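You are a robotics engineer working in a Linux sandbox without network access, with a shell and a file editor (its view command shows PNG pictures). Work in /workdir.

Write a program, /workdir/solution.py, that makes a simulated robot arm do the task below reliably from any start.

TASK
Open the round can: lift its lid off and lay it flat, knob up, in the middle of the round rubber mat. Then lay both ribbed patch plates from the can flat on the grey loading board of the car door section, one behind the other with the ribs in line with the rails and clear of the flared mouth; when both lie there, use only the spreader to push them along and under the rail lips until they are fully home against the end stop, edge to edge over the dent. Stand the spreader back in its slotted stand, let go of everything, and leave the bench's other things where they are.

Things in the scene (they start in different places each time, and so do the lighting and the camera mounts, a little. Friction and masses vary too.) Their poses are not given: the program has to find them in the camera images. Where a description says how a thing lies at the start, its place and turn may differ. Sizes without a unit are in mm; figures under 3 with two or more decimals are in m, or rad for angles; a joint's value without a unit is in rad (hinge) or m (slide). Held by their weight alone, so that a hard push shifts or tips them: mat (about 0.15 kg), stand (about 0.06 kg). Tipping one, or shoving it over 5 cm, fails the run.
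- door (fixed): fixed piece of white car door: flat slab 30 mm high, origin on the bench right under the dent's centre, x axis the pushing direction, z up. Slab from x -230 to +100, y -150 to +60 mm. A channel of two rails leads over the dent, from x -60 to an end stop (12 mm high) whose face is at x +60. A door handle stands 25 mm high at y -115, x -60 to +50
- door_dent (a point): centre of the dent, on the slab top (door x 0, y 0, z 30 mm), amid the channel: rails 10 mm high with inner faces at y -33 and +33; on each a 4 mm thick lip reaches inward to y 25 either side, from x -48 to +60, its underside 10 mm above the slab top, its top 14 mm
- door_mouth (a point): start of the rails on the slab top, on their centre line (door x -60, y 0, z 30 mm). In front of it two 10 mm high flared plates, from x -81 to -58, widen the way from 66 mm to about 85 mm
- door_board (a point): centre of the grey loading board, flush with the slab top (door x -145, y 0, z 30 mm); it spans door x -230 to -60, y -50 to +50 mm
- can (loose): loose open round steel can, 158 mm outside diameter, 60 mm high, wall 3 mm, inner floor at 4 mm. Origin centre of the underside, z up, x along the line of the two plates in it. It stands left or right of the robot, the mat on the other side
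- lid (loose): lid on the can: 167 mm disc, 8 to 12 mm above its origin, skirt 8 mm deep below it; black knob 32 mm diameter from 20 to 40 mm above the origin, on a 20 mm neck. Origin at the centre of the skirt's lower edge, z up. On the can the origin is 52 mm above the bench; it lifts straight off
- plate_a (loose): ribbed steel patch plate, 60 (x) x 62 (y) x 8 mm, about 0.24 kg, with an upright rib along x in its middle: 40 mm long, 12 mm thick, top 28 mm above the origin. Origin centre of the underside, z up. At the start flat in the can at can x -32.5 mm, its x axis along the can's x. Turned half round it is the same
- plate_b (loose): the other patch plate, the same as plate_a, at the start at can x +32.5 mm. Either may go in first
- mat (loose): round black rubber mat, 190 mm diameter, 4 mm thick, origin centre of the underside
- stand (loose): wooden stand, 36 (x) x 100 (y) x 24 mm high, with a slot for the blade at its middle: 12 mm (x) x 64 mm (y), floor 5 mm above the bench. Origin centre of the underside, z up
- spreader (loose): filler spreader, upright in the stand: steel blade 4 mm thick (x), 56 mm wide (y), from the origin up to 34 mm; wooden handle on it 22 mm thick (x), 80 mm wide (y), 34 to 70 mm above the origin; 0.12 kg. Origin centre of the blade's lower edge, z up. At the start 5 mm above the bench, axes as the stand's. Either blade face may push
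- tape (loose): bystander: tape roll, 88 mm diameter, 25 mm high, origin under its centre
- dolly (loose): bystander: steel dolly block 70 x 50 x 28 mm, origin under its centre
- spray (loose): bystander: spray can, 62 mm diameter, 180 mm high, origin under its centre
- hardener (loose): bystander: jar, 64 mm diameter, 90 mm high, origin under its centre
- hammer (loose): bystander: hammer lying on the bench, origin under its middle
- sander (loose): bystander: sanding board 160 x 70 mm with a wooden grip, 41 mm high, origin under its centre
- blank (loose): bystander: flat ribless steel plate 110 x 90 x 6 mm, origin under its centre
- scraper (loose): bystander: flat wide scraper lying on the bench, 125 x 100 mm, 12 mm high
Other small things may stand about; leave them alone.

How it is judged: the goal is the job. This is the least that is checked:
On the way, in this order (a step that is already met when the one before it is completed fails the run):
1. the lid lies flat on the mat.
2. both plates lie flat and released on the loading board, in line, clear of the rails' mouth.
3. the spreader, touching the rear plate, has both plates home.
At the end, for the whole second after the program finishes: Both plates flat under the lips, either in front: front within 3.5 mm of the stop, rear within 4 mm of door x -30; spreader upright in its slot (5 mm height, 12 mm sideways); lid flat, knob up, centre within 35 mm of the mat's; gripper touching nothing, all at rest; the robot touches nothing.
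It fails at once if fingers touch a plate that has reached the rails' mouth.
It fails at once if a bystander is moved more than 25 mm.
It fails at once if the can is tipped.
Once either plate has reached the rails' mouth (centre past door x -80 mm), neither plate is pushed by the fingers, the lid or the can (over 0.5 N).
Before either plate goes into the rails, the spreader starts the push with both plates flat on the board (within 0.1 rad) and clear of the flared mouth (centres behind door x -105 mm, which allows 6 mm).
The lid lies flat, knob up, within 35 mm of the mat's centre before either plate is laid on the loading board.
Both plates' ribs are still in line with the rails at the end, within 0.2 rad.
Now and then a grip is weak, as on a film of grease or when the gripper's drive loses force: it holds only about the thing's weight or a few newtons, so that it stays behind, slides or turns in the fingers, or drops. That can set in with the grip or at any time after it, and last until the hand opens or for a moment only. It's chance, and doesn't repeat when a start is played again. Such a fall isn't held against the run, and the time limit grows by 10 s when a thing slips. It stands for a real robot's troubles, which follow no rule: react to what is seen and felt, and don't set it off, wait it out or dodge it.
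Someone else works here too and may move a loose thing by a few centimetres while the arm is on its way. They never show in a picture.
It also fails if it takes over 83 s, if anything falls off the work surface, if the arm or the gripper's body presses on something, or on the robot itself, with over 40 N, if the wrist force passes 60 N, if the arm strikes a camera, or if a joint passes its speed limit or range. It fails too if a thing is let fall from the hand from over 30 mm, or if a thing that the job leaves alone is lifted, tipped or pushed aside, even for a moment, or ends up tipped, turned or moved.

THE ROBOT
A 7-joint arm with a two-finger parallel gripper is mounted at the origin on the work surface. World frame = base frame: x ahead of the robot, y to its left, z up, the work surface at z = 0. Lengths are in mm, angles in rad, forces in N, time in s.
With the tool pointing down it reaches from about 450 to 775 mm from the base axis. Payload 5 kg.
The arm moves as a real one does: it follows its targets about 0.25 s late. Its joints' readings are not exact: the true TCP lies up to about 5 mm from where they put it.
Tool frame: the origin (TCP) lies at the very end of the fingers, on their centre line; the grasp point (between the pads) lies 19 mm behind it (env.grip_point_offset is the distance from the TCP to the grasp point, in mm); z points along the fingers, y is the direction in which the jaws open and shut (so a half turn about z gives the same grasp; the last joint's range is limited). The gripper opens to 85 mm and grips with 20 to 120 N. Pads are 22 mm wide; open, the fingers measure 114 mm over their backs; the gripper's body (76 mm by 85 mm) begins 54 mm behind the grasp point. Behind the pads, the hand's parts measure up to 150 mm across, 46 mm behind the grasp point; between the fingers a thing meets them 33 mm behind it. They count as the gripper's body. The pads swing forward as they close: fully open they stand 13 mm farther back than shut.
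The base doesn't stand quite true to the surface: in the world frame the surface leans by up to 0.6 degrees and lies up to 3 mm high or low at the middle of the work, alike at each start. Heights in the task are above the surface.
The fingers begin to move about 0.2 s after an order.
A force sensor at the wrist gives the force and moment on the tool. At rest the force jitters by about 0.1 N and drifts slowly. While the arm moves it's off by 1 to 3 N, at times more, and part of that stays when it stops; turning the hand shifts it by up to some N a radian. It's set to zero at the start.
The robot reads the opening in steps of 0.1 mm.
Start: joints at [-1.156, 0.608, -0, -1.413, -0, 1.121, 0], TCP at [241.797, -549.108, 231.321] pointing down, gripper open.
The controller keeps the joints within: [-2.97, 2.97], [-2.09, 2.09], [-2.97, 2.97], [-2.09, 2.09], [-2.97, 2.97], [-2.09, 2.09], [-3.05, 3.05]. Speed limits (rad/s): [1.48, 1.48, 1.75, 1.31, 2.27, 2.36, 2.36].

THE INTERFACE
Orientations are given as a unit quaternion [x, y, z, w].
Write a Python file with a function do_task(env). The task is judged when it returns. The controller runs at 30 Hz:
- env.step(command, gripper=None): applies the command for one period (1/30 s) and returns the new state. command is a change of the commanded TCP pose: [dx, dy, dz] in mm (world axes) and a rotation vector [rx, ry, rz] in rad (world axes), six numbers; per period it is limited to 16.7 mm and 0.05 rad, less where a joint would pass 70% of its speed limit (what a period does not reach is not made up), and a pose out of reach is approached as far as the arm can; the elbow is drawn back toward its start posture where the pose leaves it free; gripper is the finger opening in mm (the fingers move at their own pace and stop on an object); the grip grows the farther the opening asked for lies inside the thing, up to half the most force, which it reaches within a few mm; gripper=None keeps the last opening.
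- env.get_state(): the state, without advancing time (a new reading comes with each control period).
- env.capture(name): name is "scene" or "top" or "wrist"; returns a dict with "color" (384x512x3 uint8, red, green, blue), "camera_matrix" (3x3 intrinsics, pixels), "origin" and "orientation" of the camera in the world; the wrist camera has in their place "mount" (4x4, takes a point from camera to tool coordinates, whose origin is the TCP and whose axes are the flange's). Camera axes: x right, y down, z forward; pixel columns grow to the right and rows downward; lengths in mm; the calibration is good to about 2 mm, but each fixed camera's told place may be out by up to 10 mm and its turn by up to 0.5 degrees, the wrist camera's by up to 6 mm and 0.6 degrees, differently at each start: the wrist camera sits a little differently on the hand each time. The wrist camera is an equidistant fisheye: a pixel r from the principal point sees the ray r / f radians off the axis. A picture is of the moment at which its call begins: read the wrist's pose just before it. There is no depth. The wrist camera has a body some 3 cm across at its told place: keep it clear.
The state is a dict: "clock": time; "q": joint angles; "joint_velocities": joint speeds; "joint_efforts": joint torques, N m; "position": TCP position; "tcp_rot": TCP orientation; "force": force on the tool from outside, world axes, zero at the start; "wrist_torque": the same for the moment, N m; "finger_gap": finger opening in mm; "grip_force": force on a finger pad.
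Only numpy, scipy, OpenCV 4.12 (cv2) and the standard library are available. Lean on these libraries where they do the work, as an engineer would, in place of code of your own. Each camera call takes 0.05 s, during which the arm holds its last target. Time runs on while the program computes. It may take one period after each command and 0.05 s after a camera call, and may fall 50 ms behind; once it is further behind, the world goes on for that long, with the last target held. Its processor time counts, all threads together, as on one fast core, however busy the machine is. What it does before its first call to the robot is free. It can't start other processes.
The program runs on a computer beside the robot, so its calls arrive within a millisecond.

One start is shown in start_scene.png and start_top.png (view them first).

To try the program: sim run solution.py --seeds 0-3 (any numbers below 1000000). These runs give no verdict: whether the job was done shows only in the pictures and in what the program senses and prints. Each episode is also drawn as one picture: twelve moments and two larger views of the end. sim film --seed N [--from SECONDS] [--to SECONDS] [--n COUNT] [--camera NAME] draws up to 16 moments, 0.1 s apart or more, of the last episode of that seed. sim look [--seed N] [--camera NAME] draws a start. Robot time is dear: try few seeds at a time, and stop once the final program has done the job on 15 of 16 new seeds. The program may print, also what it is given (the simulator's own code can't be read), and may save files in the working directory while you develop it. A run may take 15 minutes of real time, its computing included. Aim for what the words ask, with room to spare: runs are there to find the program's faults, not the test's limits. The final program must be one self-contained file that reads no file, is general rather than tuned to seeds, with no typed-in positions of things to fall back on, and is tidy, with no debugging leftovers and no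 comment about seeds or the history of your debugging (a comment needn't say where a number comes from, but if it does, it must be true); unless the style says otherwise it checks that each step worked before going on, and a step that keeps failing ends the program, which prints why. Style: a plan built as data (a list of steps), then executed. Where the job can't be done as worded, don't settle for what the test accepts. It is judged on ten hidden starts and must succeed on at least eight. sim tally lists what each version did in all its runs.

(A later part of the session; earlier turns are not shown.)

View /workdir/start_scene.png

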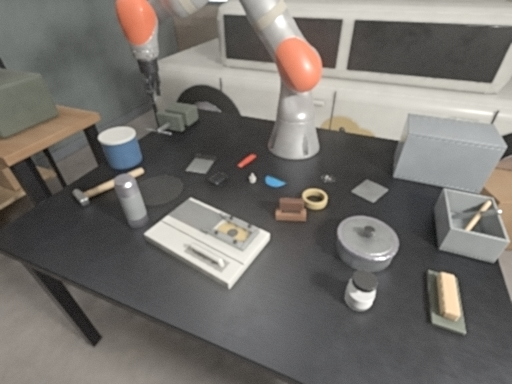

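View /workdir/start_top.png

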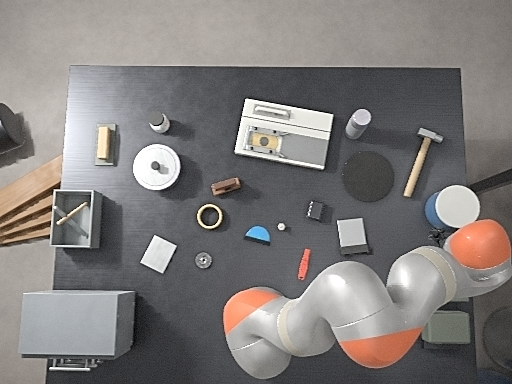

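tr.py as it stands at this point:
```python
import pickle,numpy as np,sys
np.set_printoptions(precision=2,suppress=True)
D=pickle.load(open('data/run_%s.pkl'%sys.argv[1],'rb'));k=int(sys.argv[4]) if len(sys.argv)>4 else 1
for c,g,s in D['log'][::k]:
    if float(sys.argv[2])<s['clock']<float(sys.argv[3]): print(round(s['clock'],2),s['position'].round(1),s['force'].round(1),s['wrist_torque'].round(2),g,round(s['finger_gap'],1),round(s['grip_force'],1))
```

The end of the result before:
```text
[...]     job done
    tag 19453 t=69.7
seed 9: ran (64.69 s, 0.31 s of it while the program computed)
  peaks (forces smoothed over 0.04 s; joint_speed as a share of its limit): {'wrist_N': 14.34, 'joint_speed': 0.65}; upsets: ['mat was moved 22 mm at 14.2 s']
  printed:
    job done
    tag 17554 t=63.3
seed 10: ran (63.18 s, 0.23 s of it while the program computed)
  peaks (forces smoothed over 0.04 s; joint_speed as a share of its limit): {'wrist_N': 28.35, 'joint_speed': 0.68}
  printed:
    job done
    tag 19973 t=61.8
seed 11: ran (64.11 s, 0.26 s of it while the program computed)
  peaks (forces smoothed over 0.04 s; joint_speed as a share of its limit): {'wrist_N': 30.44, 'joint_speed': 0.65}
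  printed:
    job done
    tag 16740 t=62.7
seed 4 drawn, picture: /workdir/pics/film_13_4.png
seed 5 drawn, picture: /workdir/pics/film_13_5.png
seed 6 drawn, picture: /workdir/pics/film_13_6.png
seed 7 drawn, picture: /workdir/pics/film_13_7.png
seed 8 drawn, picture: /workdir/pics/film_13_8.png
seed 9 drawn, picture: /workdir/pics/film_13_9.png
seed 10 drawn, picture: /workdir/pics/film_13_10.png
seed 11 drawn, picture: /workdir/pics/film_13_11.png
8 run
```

```bash
cd /workdir; grep -v search data/run_15645.txt | tail -42; python3 tr.py 15645 40 48 2 | awk '$NF>0 || /  0 /' | head -40; grep -v search data/run_19453.txt | sed -n 22,50p; python3 - <<'E'
import pickle,glob,numpy as np
for f in glob.glob('data/run_*.pkl'):
    D=pickle.load(open(f,'rb'));L=D['log']
    g=np.array([s['grip_force'] for c,o,s in L]);t=[s['clock'] for c,o,s in L];o=[o for c,o,s in L]
    on=None
    for i in range(1,len(g)):
        if g[i]>45 and g[i-1]<=45:on=t[i]
        if g[i]<45 and g[i-1]>=45 and o[i]==0: print(f,'weak at',round(t[i],2),'after',round(t[i]-on,2),g[i:i+16].round())
E
grep -h -E "feel|pair of|fit stand" data/run_*.txt | cut -c1-130
```

```bash
cd /workdir; cat > ends.py <<'E'
import sys,cv2,numpy as np
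ims=[cv2.imread(f)[675:] for f in sys.argv[1:]]
ims=[cv2.resize(i,None,fx=.75,fy=.75,interpolation=cv2.INTER_AREA) for i in ims]
for i,f in zip(ims,sys.argv[1:]): cv2.putText(i,f[5:],(300,16),0,.5,(0,255,255),1)
if len(ims)%2: ims.append(0*ims[0])
cv2.imwrite('m2.png',np.vstack([np.hstack(ims[i:i+2]) for i in range(0,len(ims),2)]))
E
python3 ends.py pics/film_13_*
```

View /workdir/m2.png

```text
 27.8    feel_for_slip -> 3.5 [702.7 -64.1  90.9] [-0.   0.  83.6] F [-0.6 -0.2 -2.2] gap 10.4 grip 61 []
 29.7    press -> True [704.3 -65.5  48.8] [-0.  -0.  83.7] F [-0.9 -0.  -2.1] gap 10.4 grip 61 [9.5]
 30.1 plate_is_laid (-118,)
 30.9    fit plate [704.6 -64.9  35.6] [ 0.   0.  83.9] sup 0.84 inhand [ 22.6  -0.2 -72.7] [ 0.  -0.   0.2]
 30.9 take_plate (-185,)
 33.4    fit can [597.4 324.5   6.8] [ 0.  -0.  13.8] sup 0.84 inhand [ 39.5  -1.2 -84.3] [  -0.    -0.  -176.7]
 33.4    fit plate [630.8 331.9  10.5] [  -0.    -0.  -169.6] sup 0.99 inhand [  5.3  -2.4 -80.6] [ 0.   0.  -0.1]
 35.0    close -> None [631.  331.9  23.3] [  -0.     0.  -169.6] F [-0.9 -0.9  4.6] gap 10.5 grip 62 []
 35.0 lay_plate (-185,)
 39.0    fit plate [ 695.8 -129.7   78.8] [ 0.  -0.3 83.8] sup 0.82 inhand [  0.6   0.1 -11.7] [ 0.1 -0.3  0.1]
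 39.0    feel_for_slip -> 3.5 [ 695.9 -130.3   90.5] [-0.   0.  83.7] F [-0.5 -0.2 -2. ] gap 10.5 grip 61 []
 41.1    press -> True [ 696.7 -131.8   47.7] [-0.   0.  83.7] F [-0.6 -0.4 -1.8] gap 10.5 grip 61 [9.5]
 41.5 plate_is_laid (-185,)
 42.3    fit plate [ 696.9 -131.1   34.9] [-0.   0.  83.8] sup 0.86 inhand [ 22.9   0.1 -72.9] [ 0.  -0.   0.2]
 42.3 take_spreader ()
 45.5    fit spreader [433.7 -65.8  11.6] [-0.  -0.  86.5] sup 0.84 inhand [  60.7   -1.9 -110.1] [-0.   0.   0.6]
 47.3    close -> None [433.8 -65.9  54.8] [-0.   0.  86.5] F [-2.3 -0.1 11.3] gap 20.9 grip 58 []
 47.3 push ()
 47.7 !! the spreader slipped out of the fingers
 47.7 take_spreader ()
 48.4    fit spreader [433.6 -69.3   9.3] [ 0. -0. 87.] sup 0.87 inhand [  48.9    0.2 -112.3] [ 0.  -0.   0.5]
 50.1    close -> None [433.7 -69.3  52.4] [-0.  0. 87.] F [-1.7 -0.1 10.4] gap 21.1 grip 58 []
 50.1 push ()
 53.0    fit spreader [ 691.1 -169.9   75.4] [ 0.1  1.  -6.1] sup 0.81 inhand [ -0.2   0.6 -44.9] [ 0.1  1.  -0.1]
 53.0    feel_for_slip -> 3.796215966918453 [ 691.2 -170.6  120.3] [ 0.  0. -6.] F [-0.3  0.3 -1.3] gap 20.9 grip 59 []
 53.0    fit plate [703.6 -65.2  35.4] [-0.   0.  84.1] sup 0.88 inhand [  0.8 106.2 -84.9] [-0.  -0.  90.2]
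 53.0    fit plate [ 696.1 -131.    35. ] [-0.  -0.  84.3] sup 0.95 inhand [  0.3  40.  -85.3] [-0.  -0.  90.4]
 55.1    press -> True [ 692.4 -171.7   79.8] [-0.  -0.  -6.4] F [-0.5  0.1 -1.1] gap 20.9 grip 59 [np.float64(11.796215966918453)]
 59.5    press -> False [709.9 -14.4  83.6] [-0.  -0.  -6.4] F [-0.7 -0.7 -0.4] gap 20.9 grip 59 [160, 42, 10]
 60.6    press -> True [710.6  -8.3  83.6] [-0.  -0.  -6.4] F [-0.4 -0.2 -1.2] gap 20.9 grip 59 [9, 10, 10]
 60.8 plates_are_home ()
 62.5    fit pair of plates [714.9  23.9  36.3] [ 0.   0.  83.5] sup 0.80 inhand [ 58.   -6.5 -90.1] [-0.   0.  89.8]
 62.5 take_spreader ()
 62.5 stow_spreader ()
 64.7    fit stand [433.7 -68.8   4. ] [ 0.   0.  86.3] sup 1.00 inhand [  80.1    0.7 -121. ] [-0.   0.  -0.5]
 64.7    fit spreader [ 429.3 -148.4   81.3] [-0.1  0.2 86.8] sup 0.93 inhand [  0.5   0.3 -43.7] [-0.1  0.2  0. ]
 64.7    feel_for_slip -> 3.5 [ 429.6 -148.9  125. ] [ 0.  -0.  86.8] F [-0.7 -0.3 -1.1] gap 20.9 grip 59 []
 67.3    press -> False [433.9 -69.2  69.6] [-0.  -0.  86.3] F [-0.8 -0.4 -1. ] gap 20.9 grip 59 [6.5]
 69.2    press -> True [433.9 -69.2  52.9] [-0.  -0.  86.3] F [-0.6 -0.5 -1. ] gap 20.9 grip 59 [9.5]
 69.6 spreader_is_stowed ()
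 70.5    fit spreader [433.6 -68.5   7.4] [ 0.  -0.  85.9] sup 0.91 inhand [  52.6    0.3 -110.6] [ 0.  -0.  -0.4]
 70.5 end
40.07 [ 696.7 -131.8   51.9] [-0.7 -0.3 -1.6] [0. 0. 0.] 0 10.5 61.0
40.13 [ 696.7 -131.8   51.5] [-0.8 -0.2 -2.1] [0. 0. 0.] 0 10.5 61.0
40.2 [ 696.7 -131.8   51.2] [-0.7 -0.  -1.8] [0.01 0.   0.01] 0 10.5 61.0
40.27 [ 696.7 -131.8   50.8] [-0.8 -0.2 -1.8] [0.01 0.   0.  ] 0 10.5 61.0
40.33 [ 696.7 -131.8   50.5] [-0.7 -0.5 -1.9] [0.01 0.02 0.01] 0 10.5 61.0
40.4 [ 696.7 -131.8   50.1] [-0.7 -0.4 -2. ] [ 0.01 -0.   -0.  ] 0 10.5 61.0
40.47 [ 696.7 -131.8   49.7] [-0.9 -0.4 -1.9] [0.01 0.01 0.01] 0 10.5 61.0
40.53 [ 696.7 -131.8   49.3] [-0.6 -0.2 -2.1] [ 0.   -0.    0.01] 0 10.5 61.0
40.6 [ 696.7 -131.8   48.9] [-0.8 -0.2 -2.3] [-0.01  0.01  0.01] 0 10.5 61.0
40.67 [ 696.7 -131.8   48.5] [-0.9 -0.3 -2.1] [0.01 0.01 0.01] 0 10.5 61.0
40.73 [ 696.7 -131.8   48.1] [-0.8 -0.2 -2. ] [ 0.01 -0.    0.01] 0 10.5 61.0
40.8 [ 696.7 -131.8   47.7] [-0.6 -0.2 -2.1] [0.   0.   0.02] 0 10.5 61.0
40.87 [ 696.7 -131.8   47.4] [-1.5 -0.6  1.6] [0.   0.08 0.03] 0 10.5 61.5
40.93 [ 696.8 -131.9   47.2] [-2.3 -1.   6.2] [0.06 0.22 0.05] 0 10.5 62.1
41.0 [ 696.8 -131.9   47.3] [-1.2  0.1  2.2] [0.24 0.05 0.04] 0 10.5 61.6
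41.07 [ 696.8 -131.8   47.6] [-0.7 -0.3 -2. ] [ 0.01 -0.01  0.01] 0 10.5 61.0
41.13 [ 696.7 -131.8   47.7] [-0.8 -0.4 -1.9] [0.   0.02 0.01] 36 10.5 61.0
41.2 [ 696.7 -131.8   47.7] [-0.7 -0.3 -2. ] [-0.    0.01  0.01] 36 10.5 61.0
41.27 [ 696.7 -131.8   47.6] [-0.8 -0.3 -1.9] [-0. -0.  0.] 36 10.5 61.0
47.17 [433.8 -65.9  54.7] [-2.1 -0.1 17.3] [0.02 0.4  0.04] 0 20.9 58.5
47.23 [433.8 -65.9  54.8] [-2.1 -0.1 11.3] [0.04 0.38 0.04] 0 20.9 58.1
47.3 [433.8 -65.9  54.8] [-2.3 -0.1 11.6] [0.02 0.41 0.05] 0 20.9 58.1
47.37 [433.8 -65.9  54.7] [-0.8 -0.4  5. ] [-0.01  0.04  0.  ] 0 20.9 59.8
47.43 [433.7 -65.8  55.2] [-1.  -0.4 -1.9] [-0.    0.02  0.01] 0 21.9 5.6
47.5 [433.6 -65.8  58.2] [ 0.1 -0.4 -2.4] [-0.   -0.03  0.01] 0 21.9 4.1
47.57 [433.6 -65.8  64.7] [-0.5 -0.5 -2.5] [0.01 0.03 0.01] 0 21.9 3.3
47.63 [433.8 -65.9  74. ] [ 0.1  0.6 -1.5] [ 0.    0.02 -0.  ] 0 21.9 2.1
 28.6    fit plate [655.6  76.6  78. ] [-0.1  0.7 95.8] sup 0.97 inhand [ -0.4   0.9 -13.3] [-0.1  0.7 -0.6]
 28.6    feel_for_slip -> 3.5 [656.4  77.   91.3] [-0.  -0.  96.4] F [ 1.3  1.3 -2.2] gap 10.4 grip 61 []
 30.5    press -> True [658.5  77.3  49.4] [ 0.  -0.  96.4] F [ 1.1  1.3 -2.3] gap 10.4 grip 61 [9.5]
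 30.9 plate_is_laid (-118,)
 31.7    fit plate [659.1  77.6  36.1] [ 0.  -0.  96.6] sup 0.86 inhand [ 23.4  -1.2 -72.5] [ 0.  -0.   0.3]
 31.7 take_plate (-185,)
 33.9    fit can [527.9 419.9   7.3] [-0.  -0.   4.6] sup 0.81 inhand [ 39.5  -1.8 -84.5] [  -0.    -0.  -179.4]
 33.9    fit plate [561.3 423.3  11.1] [  -0.    -0.  -175.9] sup 0.96 inhand [  6.   -2.9 -80.7] [0.  0.  0.1]
 35.5    close -> None [561.5 423.4  23.9] [  -0.     0.  -175.9] F [-0.4  1.   4.9] gap 10.4 grip 62 []
 35.5 lay_plate (-185,)
 35.9 !! the plate slipped out of the fingers
 35.9 take_plate (-185,)
 36.3    fit can [528.6 419.7   7.3] [0.  0.  4.6] sup 0.85 inhand [ 36.1   1.5 -80.2] [  -0.     0.  -179.5]
 36.3    fit plate [561.  423.8  11.3] [  -0.    0. -176.] sup 0.85 inhand [  3.5  -0.3 -76.3] [ 0.  -0.  -0.1]
 37.9    close -> None [561.2 423.9  24.1] [  -0.    0. -176.] F [-0.5  0.9  4.6] gap 10.4 grip 62 []
 37.9 lay_plate (-185,)
 41.6    fit plate [663.5  10.7  77.1] [-0.   0.3 96.3] sup 1.00 inhand [ -0.3   0.6 -13.9] [-0.   0.3 -0. ]
 41.6    feel_for_slip -> 3.5 [664.1  11.   91. ] [-0.   0.  96.4] F [ 1.3  1.1 -1.7] gap 10.4 grip 61 []
 43.6    press -> True [665.7  10.6  48.6] [-0.   0.  96.4] F [ 1.1  1.1 -1.8] gap 10.4 grip 61 [9.5]
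 43.9 plate_is_laid (-185,)
 44.8    fit plate [666.1  10.6  35.7] [-0.   0.  96.3] sup 0.86 inhand [ 23.   -0.8 -72.5] [ 0.  -0.  -0.1]
 44.8 take_spreader ()
 47.5    fit spreader [ 431.7 -107.3    9.7] [-0.  -0.  65.4] sup 0.88 inhand [  53.4    1.4 -110.9] [-0.  -0.   2.1]
 49.2    close -> None [ 431.8 -107.3   52.8] [-0.  -0.  65.4] F [0.2 0.7 9.7] gap 20.9 grip 58 []
 49.2 push ()
 51.8    fit spreader [668.7 -29.5  74.4] [ 0.1 -0.6  6.4] sup 1.00 inhand [  0.5   0.3 -46.4] [ 0.1 -0.7 -0.2]
 51.8    feel_for_slip -> 5.242754868484781 [668.2 -29.9 120.8] [0.  0.  6.7] F [ 1.  -0.1 -1.1] gap 20.9 grip 59 []
 51.8    fit plate [658.   77.3  35.9] [-0.   0.  96.6] sup 0.86 inhand [  1.8 107.6 -84.9] [-0.  0. 90.]
 51.8    fit plate [665.2  10.1  35.9] [-0.  -0.  96.8] sup 0.89 inhand [  1.2  40.  -84.9] [-0.   0.  90.2]
data/run_17554.pkl weak at 42.77 after 0.23 [29. 23. 22. 22. 22. 22. 22. 22. 22. 22. 22. 22. 22. 22. 22. 22.]
data/run_19453.pkl weak at 35.67 after 0.23 [20.  7.  5.  4.  4.  3.  2.  0.  0.  0.  0.  0.  0.  0.  0.  0.]
data/run_15645.pkl weak at 47.4 after 0.23 [19.  6.  4.  4.  4.  3.  3.  2.  0.  0.  0.  0.  0.  0.  0.  0.]
 15.2    feel_for_slip -> 3.5 [ 549.4 -292.3  139.9] [ -0.   0. -28.] F [-0.1 -0.1 -1.3] gap 30.0 grip 59 []
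 27.8    feel_for_slip -> 3.5 [702.7 -64.1  90.9] [-0.   0.  83.6] F [-0.6 -0.2 -2.2] gap 10.4 grip 61 []
 39.0    feel_for_slip -> 3.5 [ 695.9 -130.3   90.5] [-0.   0.  83.7] F [-0.5 -0.2 -2. ] gap 10.5 grip 61 []
 53.0    feel_for_slip -> 3.796215966918453 [ 691.2 -170.6  120.3] [ 0.  0. -6.] F [-0.3  0.3 -1.3] gap 20.9 grip 59 []
 62.5    fit pair of plates [714.9  23.9  36.3] [ 0.   0.  83.5] sup 0.80 inhand [ 58.   -6.5 -90.1] [-0.   0.  89.8]
 64.7    fit stand [433.7 -68.8   4. ] [ 0.   0.  86.3] sup 1.00 inhand [  80.1    0.7 -121. ] [-0.   0.  -0.5]
 64.7    feel_for_slip -> 3.5 [ 429.6 -148.9  125. ] [ 0.  -0.  86.8] F [-0.7 -0.3 -1.1] gap 20.9 grip 59 []
 13.9    feel_for_slip -> 3.5 [ 435.6 -277.9  140. ] [ -0.    0.  -32.5] F [ 0.3  0.1 -1. ] gap 30.0 grip 59 []
 27.2    feel_for_slip -> 3.5 [664.3 -84.1  90.5] [-0.  -0.  80.3] F [ 1.   0.7 -2.1] gap 10.5 grip 59 []
 37.4    feel_for_slip -> 3.5 [ 653.4 -149.6   90.1] [-0.   0.  80.3] F [ 1.2  0.6 -2.9] gap 10.5 grip 60 []
 47.6    feel_for_slip -> 3.5 [ 646.7 -189.2  120.1] [-0.   0.  -9.3] F [ 0.2 -0.  -1.2] gap 20.9 grip 59 []
 56.8    fit pair of plates [680.8   3.4  36. ] [-0.   0.  79.7] sup 0.83 inhand [ 57.4  -6.2 -89.9] [-0.  -0.  89.4]
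 58.9    fit stand [445.2  46.8   5.4] [ 0.  -0.  95.7] sup 1.00 inhand [  77.9    0.2 -119.7] [-0.   0.   0.1]
 58.9    feel_for_slip -> 3.5 [453.  -30.8 125. ] [ 0.  -0.  95.7] F [ 0.9  0.5 -1. ] gap 20.9 grip 59 []
 14.3    feel_for_slip -> 3.5 [ 507.4 -231.9  140. ] [ -0.    0.  -24.6] F [ 0.1 -0.1 -1.2] gap 30.0 grip 59 []
 26.9    feel_for_slip -> 3.5 [617.1  -6.3  90.4] [-0.  -0.  79.2] F [ 0.   0.3 -2.4] gap 10.5 grip 59 []
 36.1    feel_for_slip -> 3.5 [605.4 -72.3  91.2] [-0.   0.  79.2] F [ 0.   0.1 -1.9] gap 10.5 grip 59 []
 45.9    feel_for_slip -> 3.8648633974446227 [ 597.6 -111.3  120.1] [ -0.    0.  -10.4] F [ 0.2 -0.  -1.3] gap 20.9 grip 59 []
 54.5    fit pair of plates [635.3  80.9  36. ] [-0.   0.  78.3] sup 0.74 inhand [ 57.6  -6.4 -89.7] [-0.   0.  89.1]
 56.7    fit stand [419.9 102.2   6.1] [ -0.    0.  106.2] sup 1.00 inhand [  79.3   -0.1 -118.9] [-0.  0.  0.]
 56.7    feel_for_slip -> 3.5 [441.9  25.9 124.9] [  0.   -0.  106.3] F [ 0.1  0.4 -0.7] gap 20.9 grip 59 []
 14.9    feel_for_slip -> 3.5 [ 416.6 -310.9  139.9] [ -0.    0.  -36.7] F [-0.1 -0.1 -1.4] gap 30.0 grip 59 []
 28.9    feel_for_slip -> 3.5 [616.6 -81.9  89.9] [-0.   0.  84.9] F [ 0.1 -1.2 -1.9] gap 10.4 grip 60 []
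 39.5    feel_for_slip -> 3.5 [ 611.2 -148.1   89.6] [-0.   0.  84.9] F [-0.  -1.1 -2.6] gap 10.4 grip 60 []
 49.3    feel_for_slip -> 3.5 [ 607.9 -188.2  119.8] [-0.   0.  -4.7] F [-0.1 -0.4 -1.2] gap 21.1 grip 59 []
 58.3    fit pair of plates [626.7   6.4  35.1] [ 0.  0. 85.] sup 0.84 inhand [ 57.7  -6.6 -89.7] [ 0.   0.  90.1]
 61.1    fit stand [444.2  27.    5.5] [ -0.    0.  101.1] sup 1.00 inhand [  80.5   -0.3 -119.4] [-0.   0.   0.2]
 61.1    feel_for_slip -> 4.044962232197278 [458.8 -51.9 124.9] [  0.   -0.  100.8] F [ 0.2 -0.8 -1. ] gap 21.1 grip 59 []
 14.8    feel_for_slip -> 3.5 [512.3 317.7 139.9] [ 0.   0.  31.9] F [-0.7  0.5 -1.8] gap 30.0 grip 59 []
 26.6    feel_for_slip -> 4.072050197739799 [663.3 -51.8  91.9] [ -0.    0.  -83.7] F [-0.1 -0.2 -3. ] gap 10.4 grip 60 []
 35.1    feel_for_slip -> 3.5 [ 670.1 -118.6   91.8] [ -0.   0. -84.] F [ 0.1 -0.4 -2.4] gap 10.5 grip 60 []
 45.1    feel_for_slip -> 3.5 [ 673.7 -157.7  120.6] [0.  0.  5.8] F [-0.3  0.2 -1.1] gap 21.7 grip 22 []
 55.2    fit pair of plates [653.5  36.5  35.6] [-0.  0. 96.] sup 0.81 inhand [ 57.   -6.7 -89.6] [-0.   0.  89.9]
 57.3    fit stand [468.8  72.1   5.4] [  0.   -0.  -85.9] sup 1.00 inhand [  78.8   -1.3 -119.6] [ 0.   0.  -0.7]
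 57.3    feel_for_slip -> 3.5 [463.4 150.8 125. ] [ -0.   -0.  -85.3] F [-0.3 -0.4 -0.9] gap 21.7 grip 21 []
 15.6    feel_for_slip -> 3.5 [ 465.9 -262.   139.9] [ -0.    0.  -29.4] F [ 0.6  0.1 -1.6] gap 30.0 grip 59 []
 28.6    feel_for_slip -> 3.5 [656.4  77.   91.3] [-0.  -0.  96.4] F [ 1.3  1.3 -2.2] gap 10.4 grip 61 []
 41.6    feel_for_slip -> 3.5 [664.1  11.   91. ] [-0.   0.  96.4] F [ 1.3  1.1 -1.7] gap 10.4 grip 61 []
 51.8    feel_for_slip -> 5.242754868484781 [668.2 -29.9 120.8] [0.  0.  6.7] F [ 1.  -0.1 -1.1] gap 20.9 grip 59 []
 61.0    fit pair of plates [649.3 165.6  36.7] [ 0.   0.  96.2] sup 0.91 inhand [ 58.3  -6.3 -89.8] [ 0.  -0.  89.9]
 63.8    fit stand [ 432.4 -107.     4.3] [ 0.  -0.  65.2] sup 1.00 inhand [  80.6    0.2 -120.6] [-0.   0.  -0.3]
 63.8    feel_for_slip -> 3.5 [ 398.9 -180.3  125. ] [ 0.  -0.  65.4] F [ 1.3  0.9 -1.2] gap 20.9 grip 59 []
 14.8    feel_for_slip -> 3.5 [502.7 275.  139.9] [ 0.   0.  28.7] F [-1.  -0.2 -1.1] gap 30.0 grip 59 []
 25.6    feel_for_slip -> 3.5 [633.2 -51.5  91.7] [ -0.   -0.  -92.8] F [ 0.  -0.2 -2.8] gap 10.5 grip 59 []
 35.2    feel_for_slip -> 3.5 [ 629.8 -118.4   91.4] [ -0.    0.  -93.1] F [ 0.2  0.2 -2.7] gap 10.5 grip 59 []
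 45.1    feel_for_slip -> 3.5 [ 627.  -157.6  120.2] [ 0.   0.  -3.4] F [-0.4 -0.4 -1.2] gap 20.9 grip 59 []
 53.7    fit pair of plates [637.7  37.7  35.7] [-0.   0.  87.4] sup 0.85 inhand [ 56.2  -6.4 -89.8] [ 0.   0.  90.4]
 56.2    fit stand [425.4 -61.8   4.1] [ -0.   -0.  -94.5] sup 1.00 inhand [  78.3   -1.  -120.9] [ 0.  -0.   0.1]
 56.2    feel_for_slip -> 3.5 [432.5  16.3 124.9] [ -0.    0.  -94.5] F [-0.  -0.  -0.7] gap 20.9 grip 59 []
 13.8    feel_for_slip -> 3.5 [484.6 238.2 139.9] [ 0.   0.  26.2] F [ 0.2 -0.5 -2.1] gap 30.0 grip 59 []
 25.6    feel_for_slip -> 3.5 [610.  -99.9  91.4] [ -0.   -0.  -98.1] F [ 0.2  0.1 -3.1] gap 10.5 grip 60 []
 34.6    feel_for_slip -> 3.5 [ 600.5 -166.2   90.6] [ -0.    0.  -98.4] F [-0.1  0.2 -2.3] gap 10.5 grip 60 []
 44.5    feel_for_slip -> 4.5243409304618325 [ 594.3 -204.9  119.8] [ 0.   0.  -8.7] F [ 0.  -0.5 -1.4] gap 20.9 grip 59 []
 53.2    fit pair of plates [622.  -11.3  35.5] [-0.   0.  81.8] sup 0.88 inhand [ 55.8  -6.3 -89.7] [-0.  0. 90.]
 55.8    fit stand [435.9 -60.3   4.3] [   0.     0.  -108.9] sup 1.00 inhand [  78.6   -0.7 -120.6] [ 0.   0.  -0.4]
 55.8    feel_for_slip -> 3.6338237314698887 [461.4  14.1 124.9] [  -0.    -0.  -108.5] F [-0.1 -0.  -1.2] gap 20.9 grip 59 []
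```

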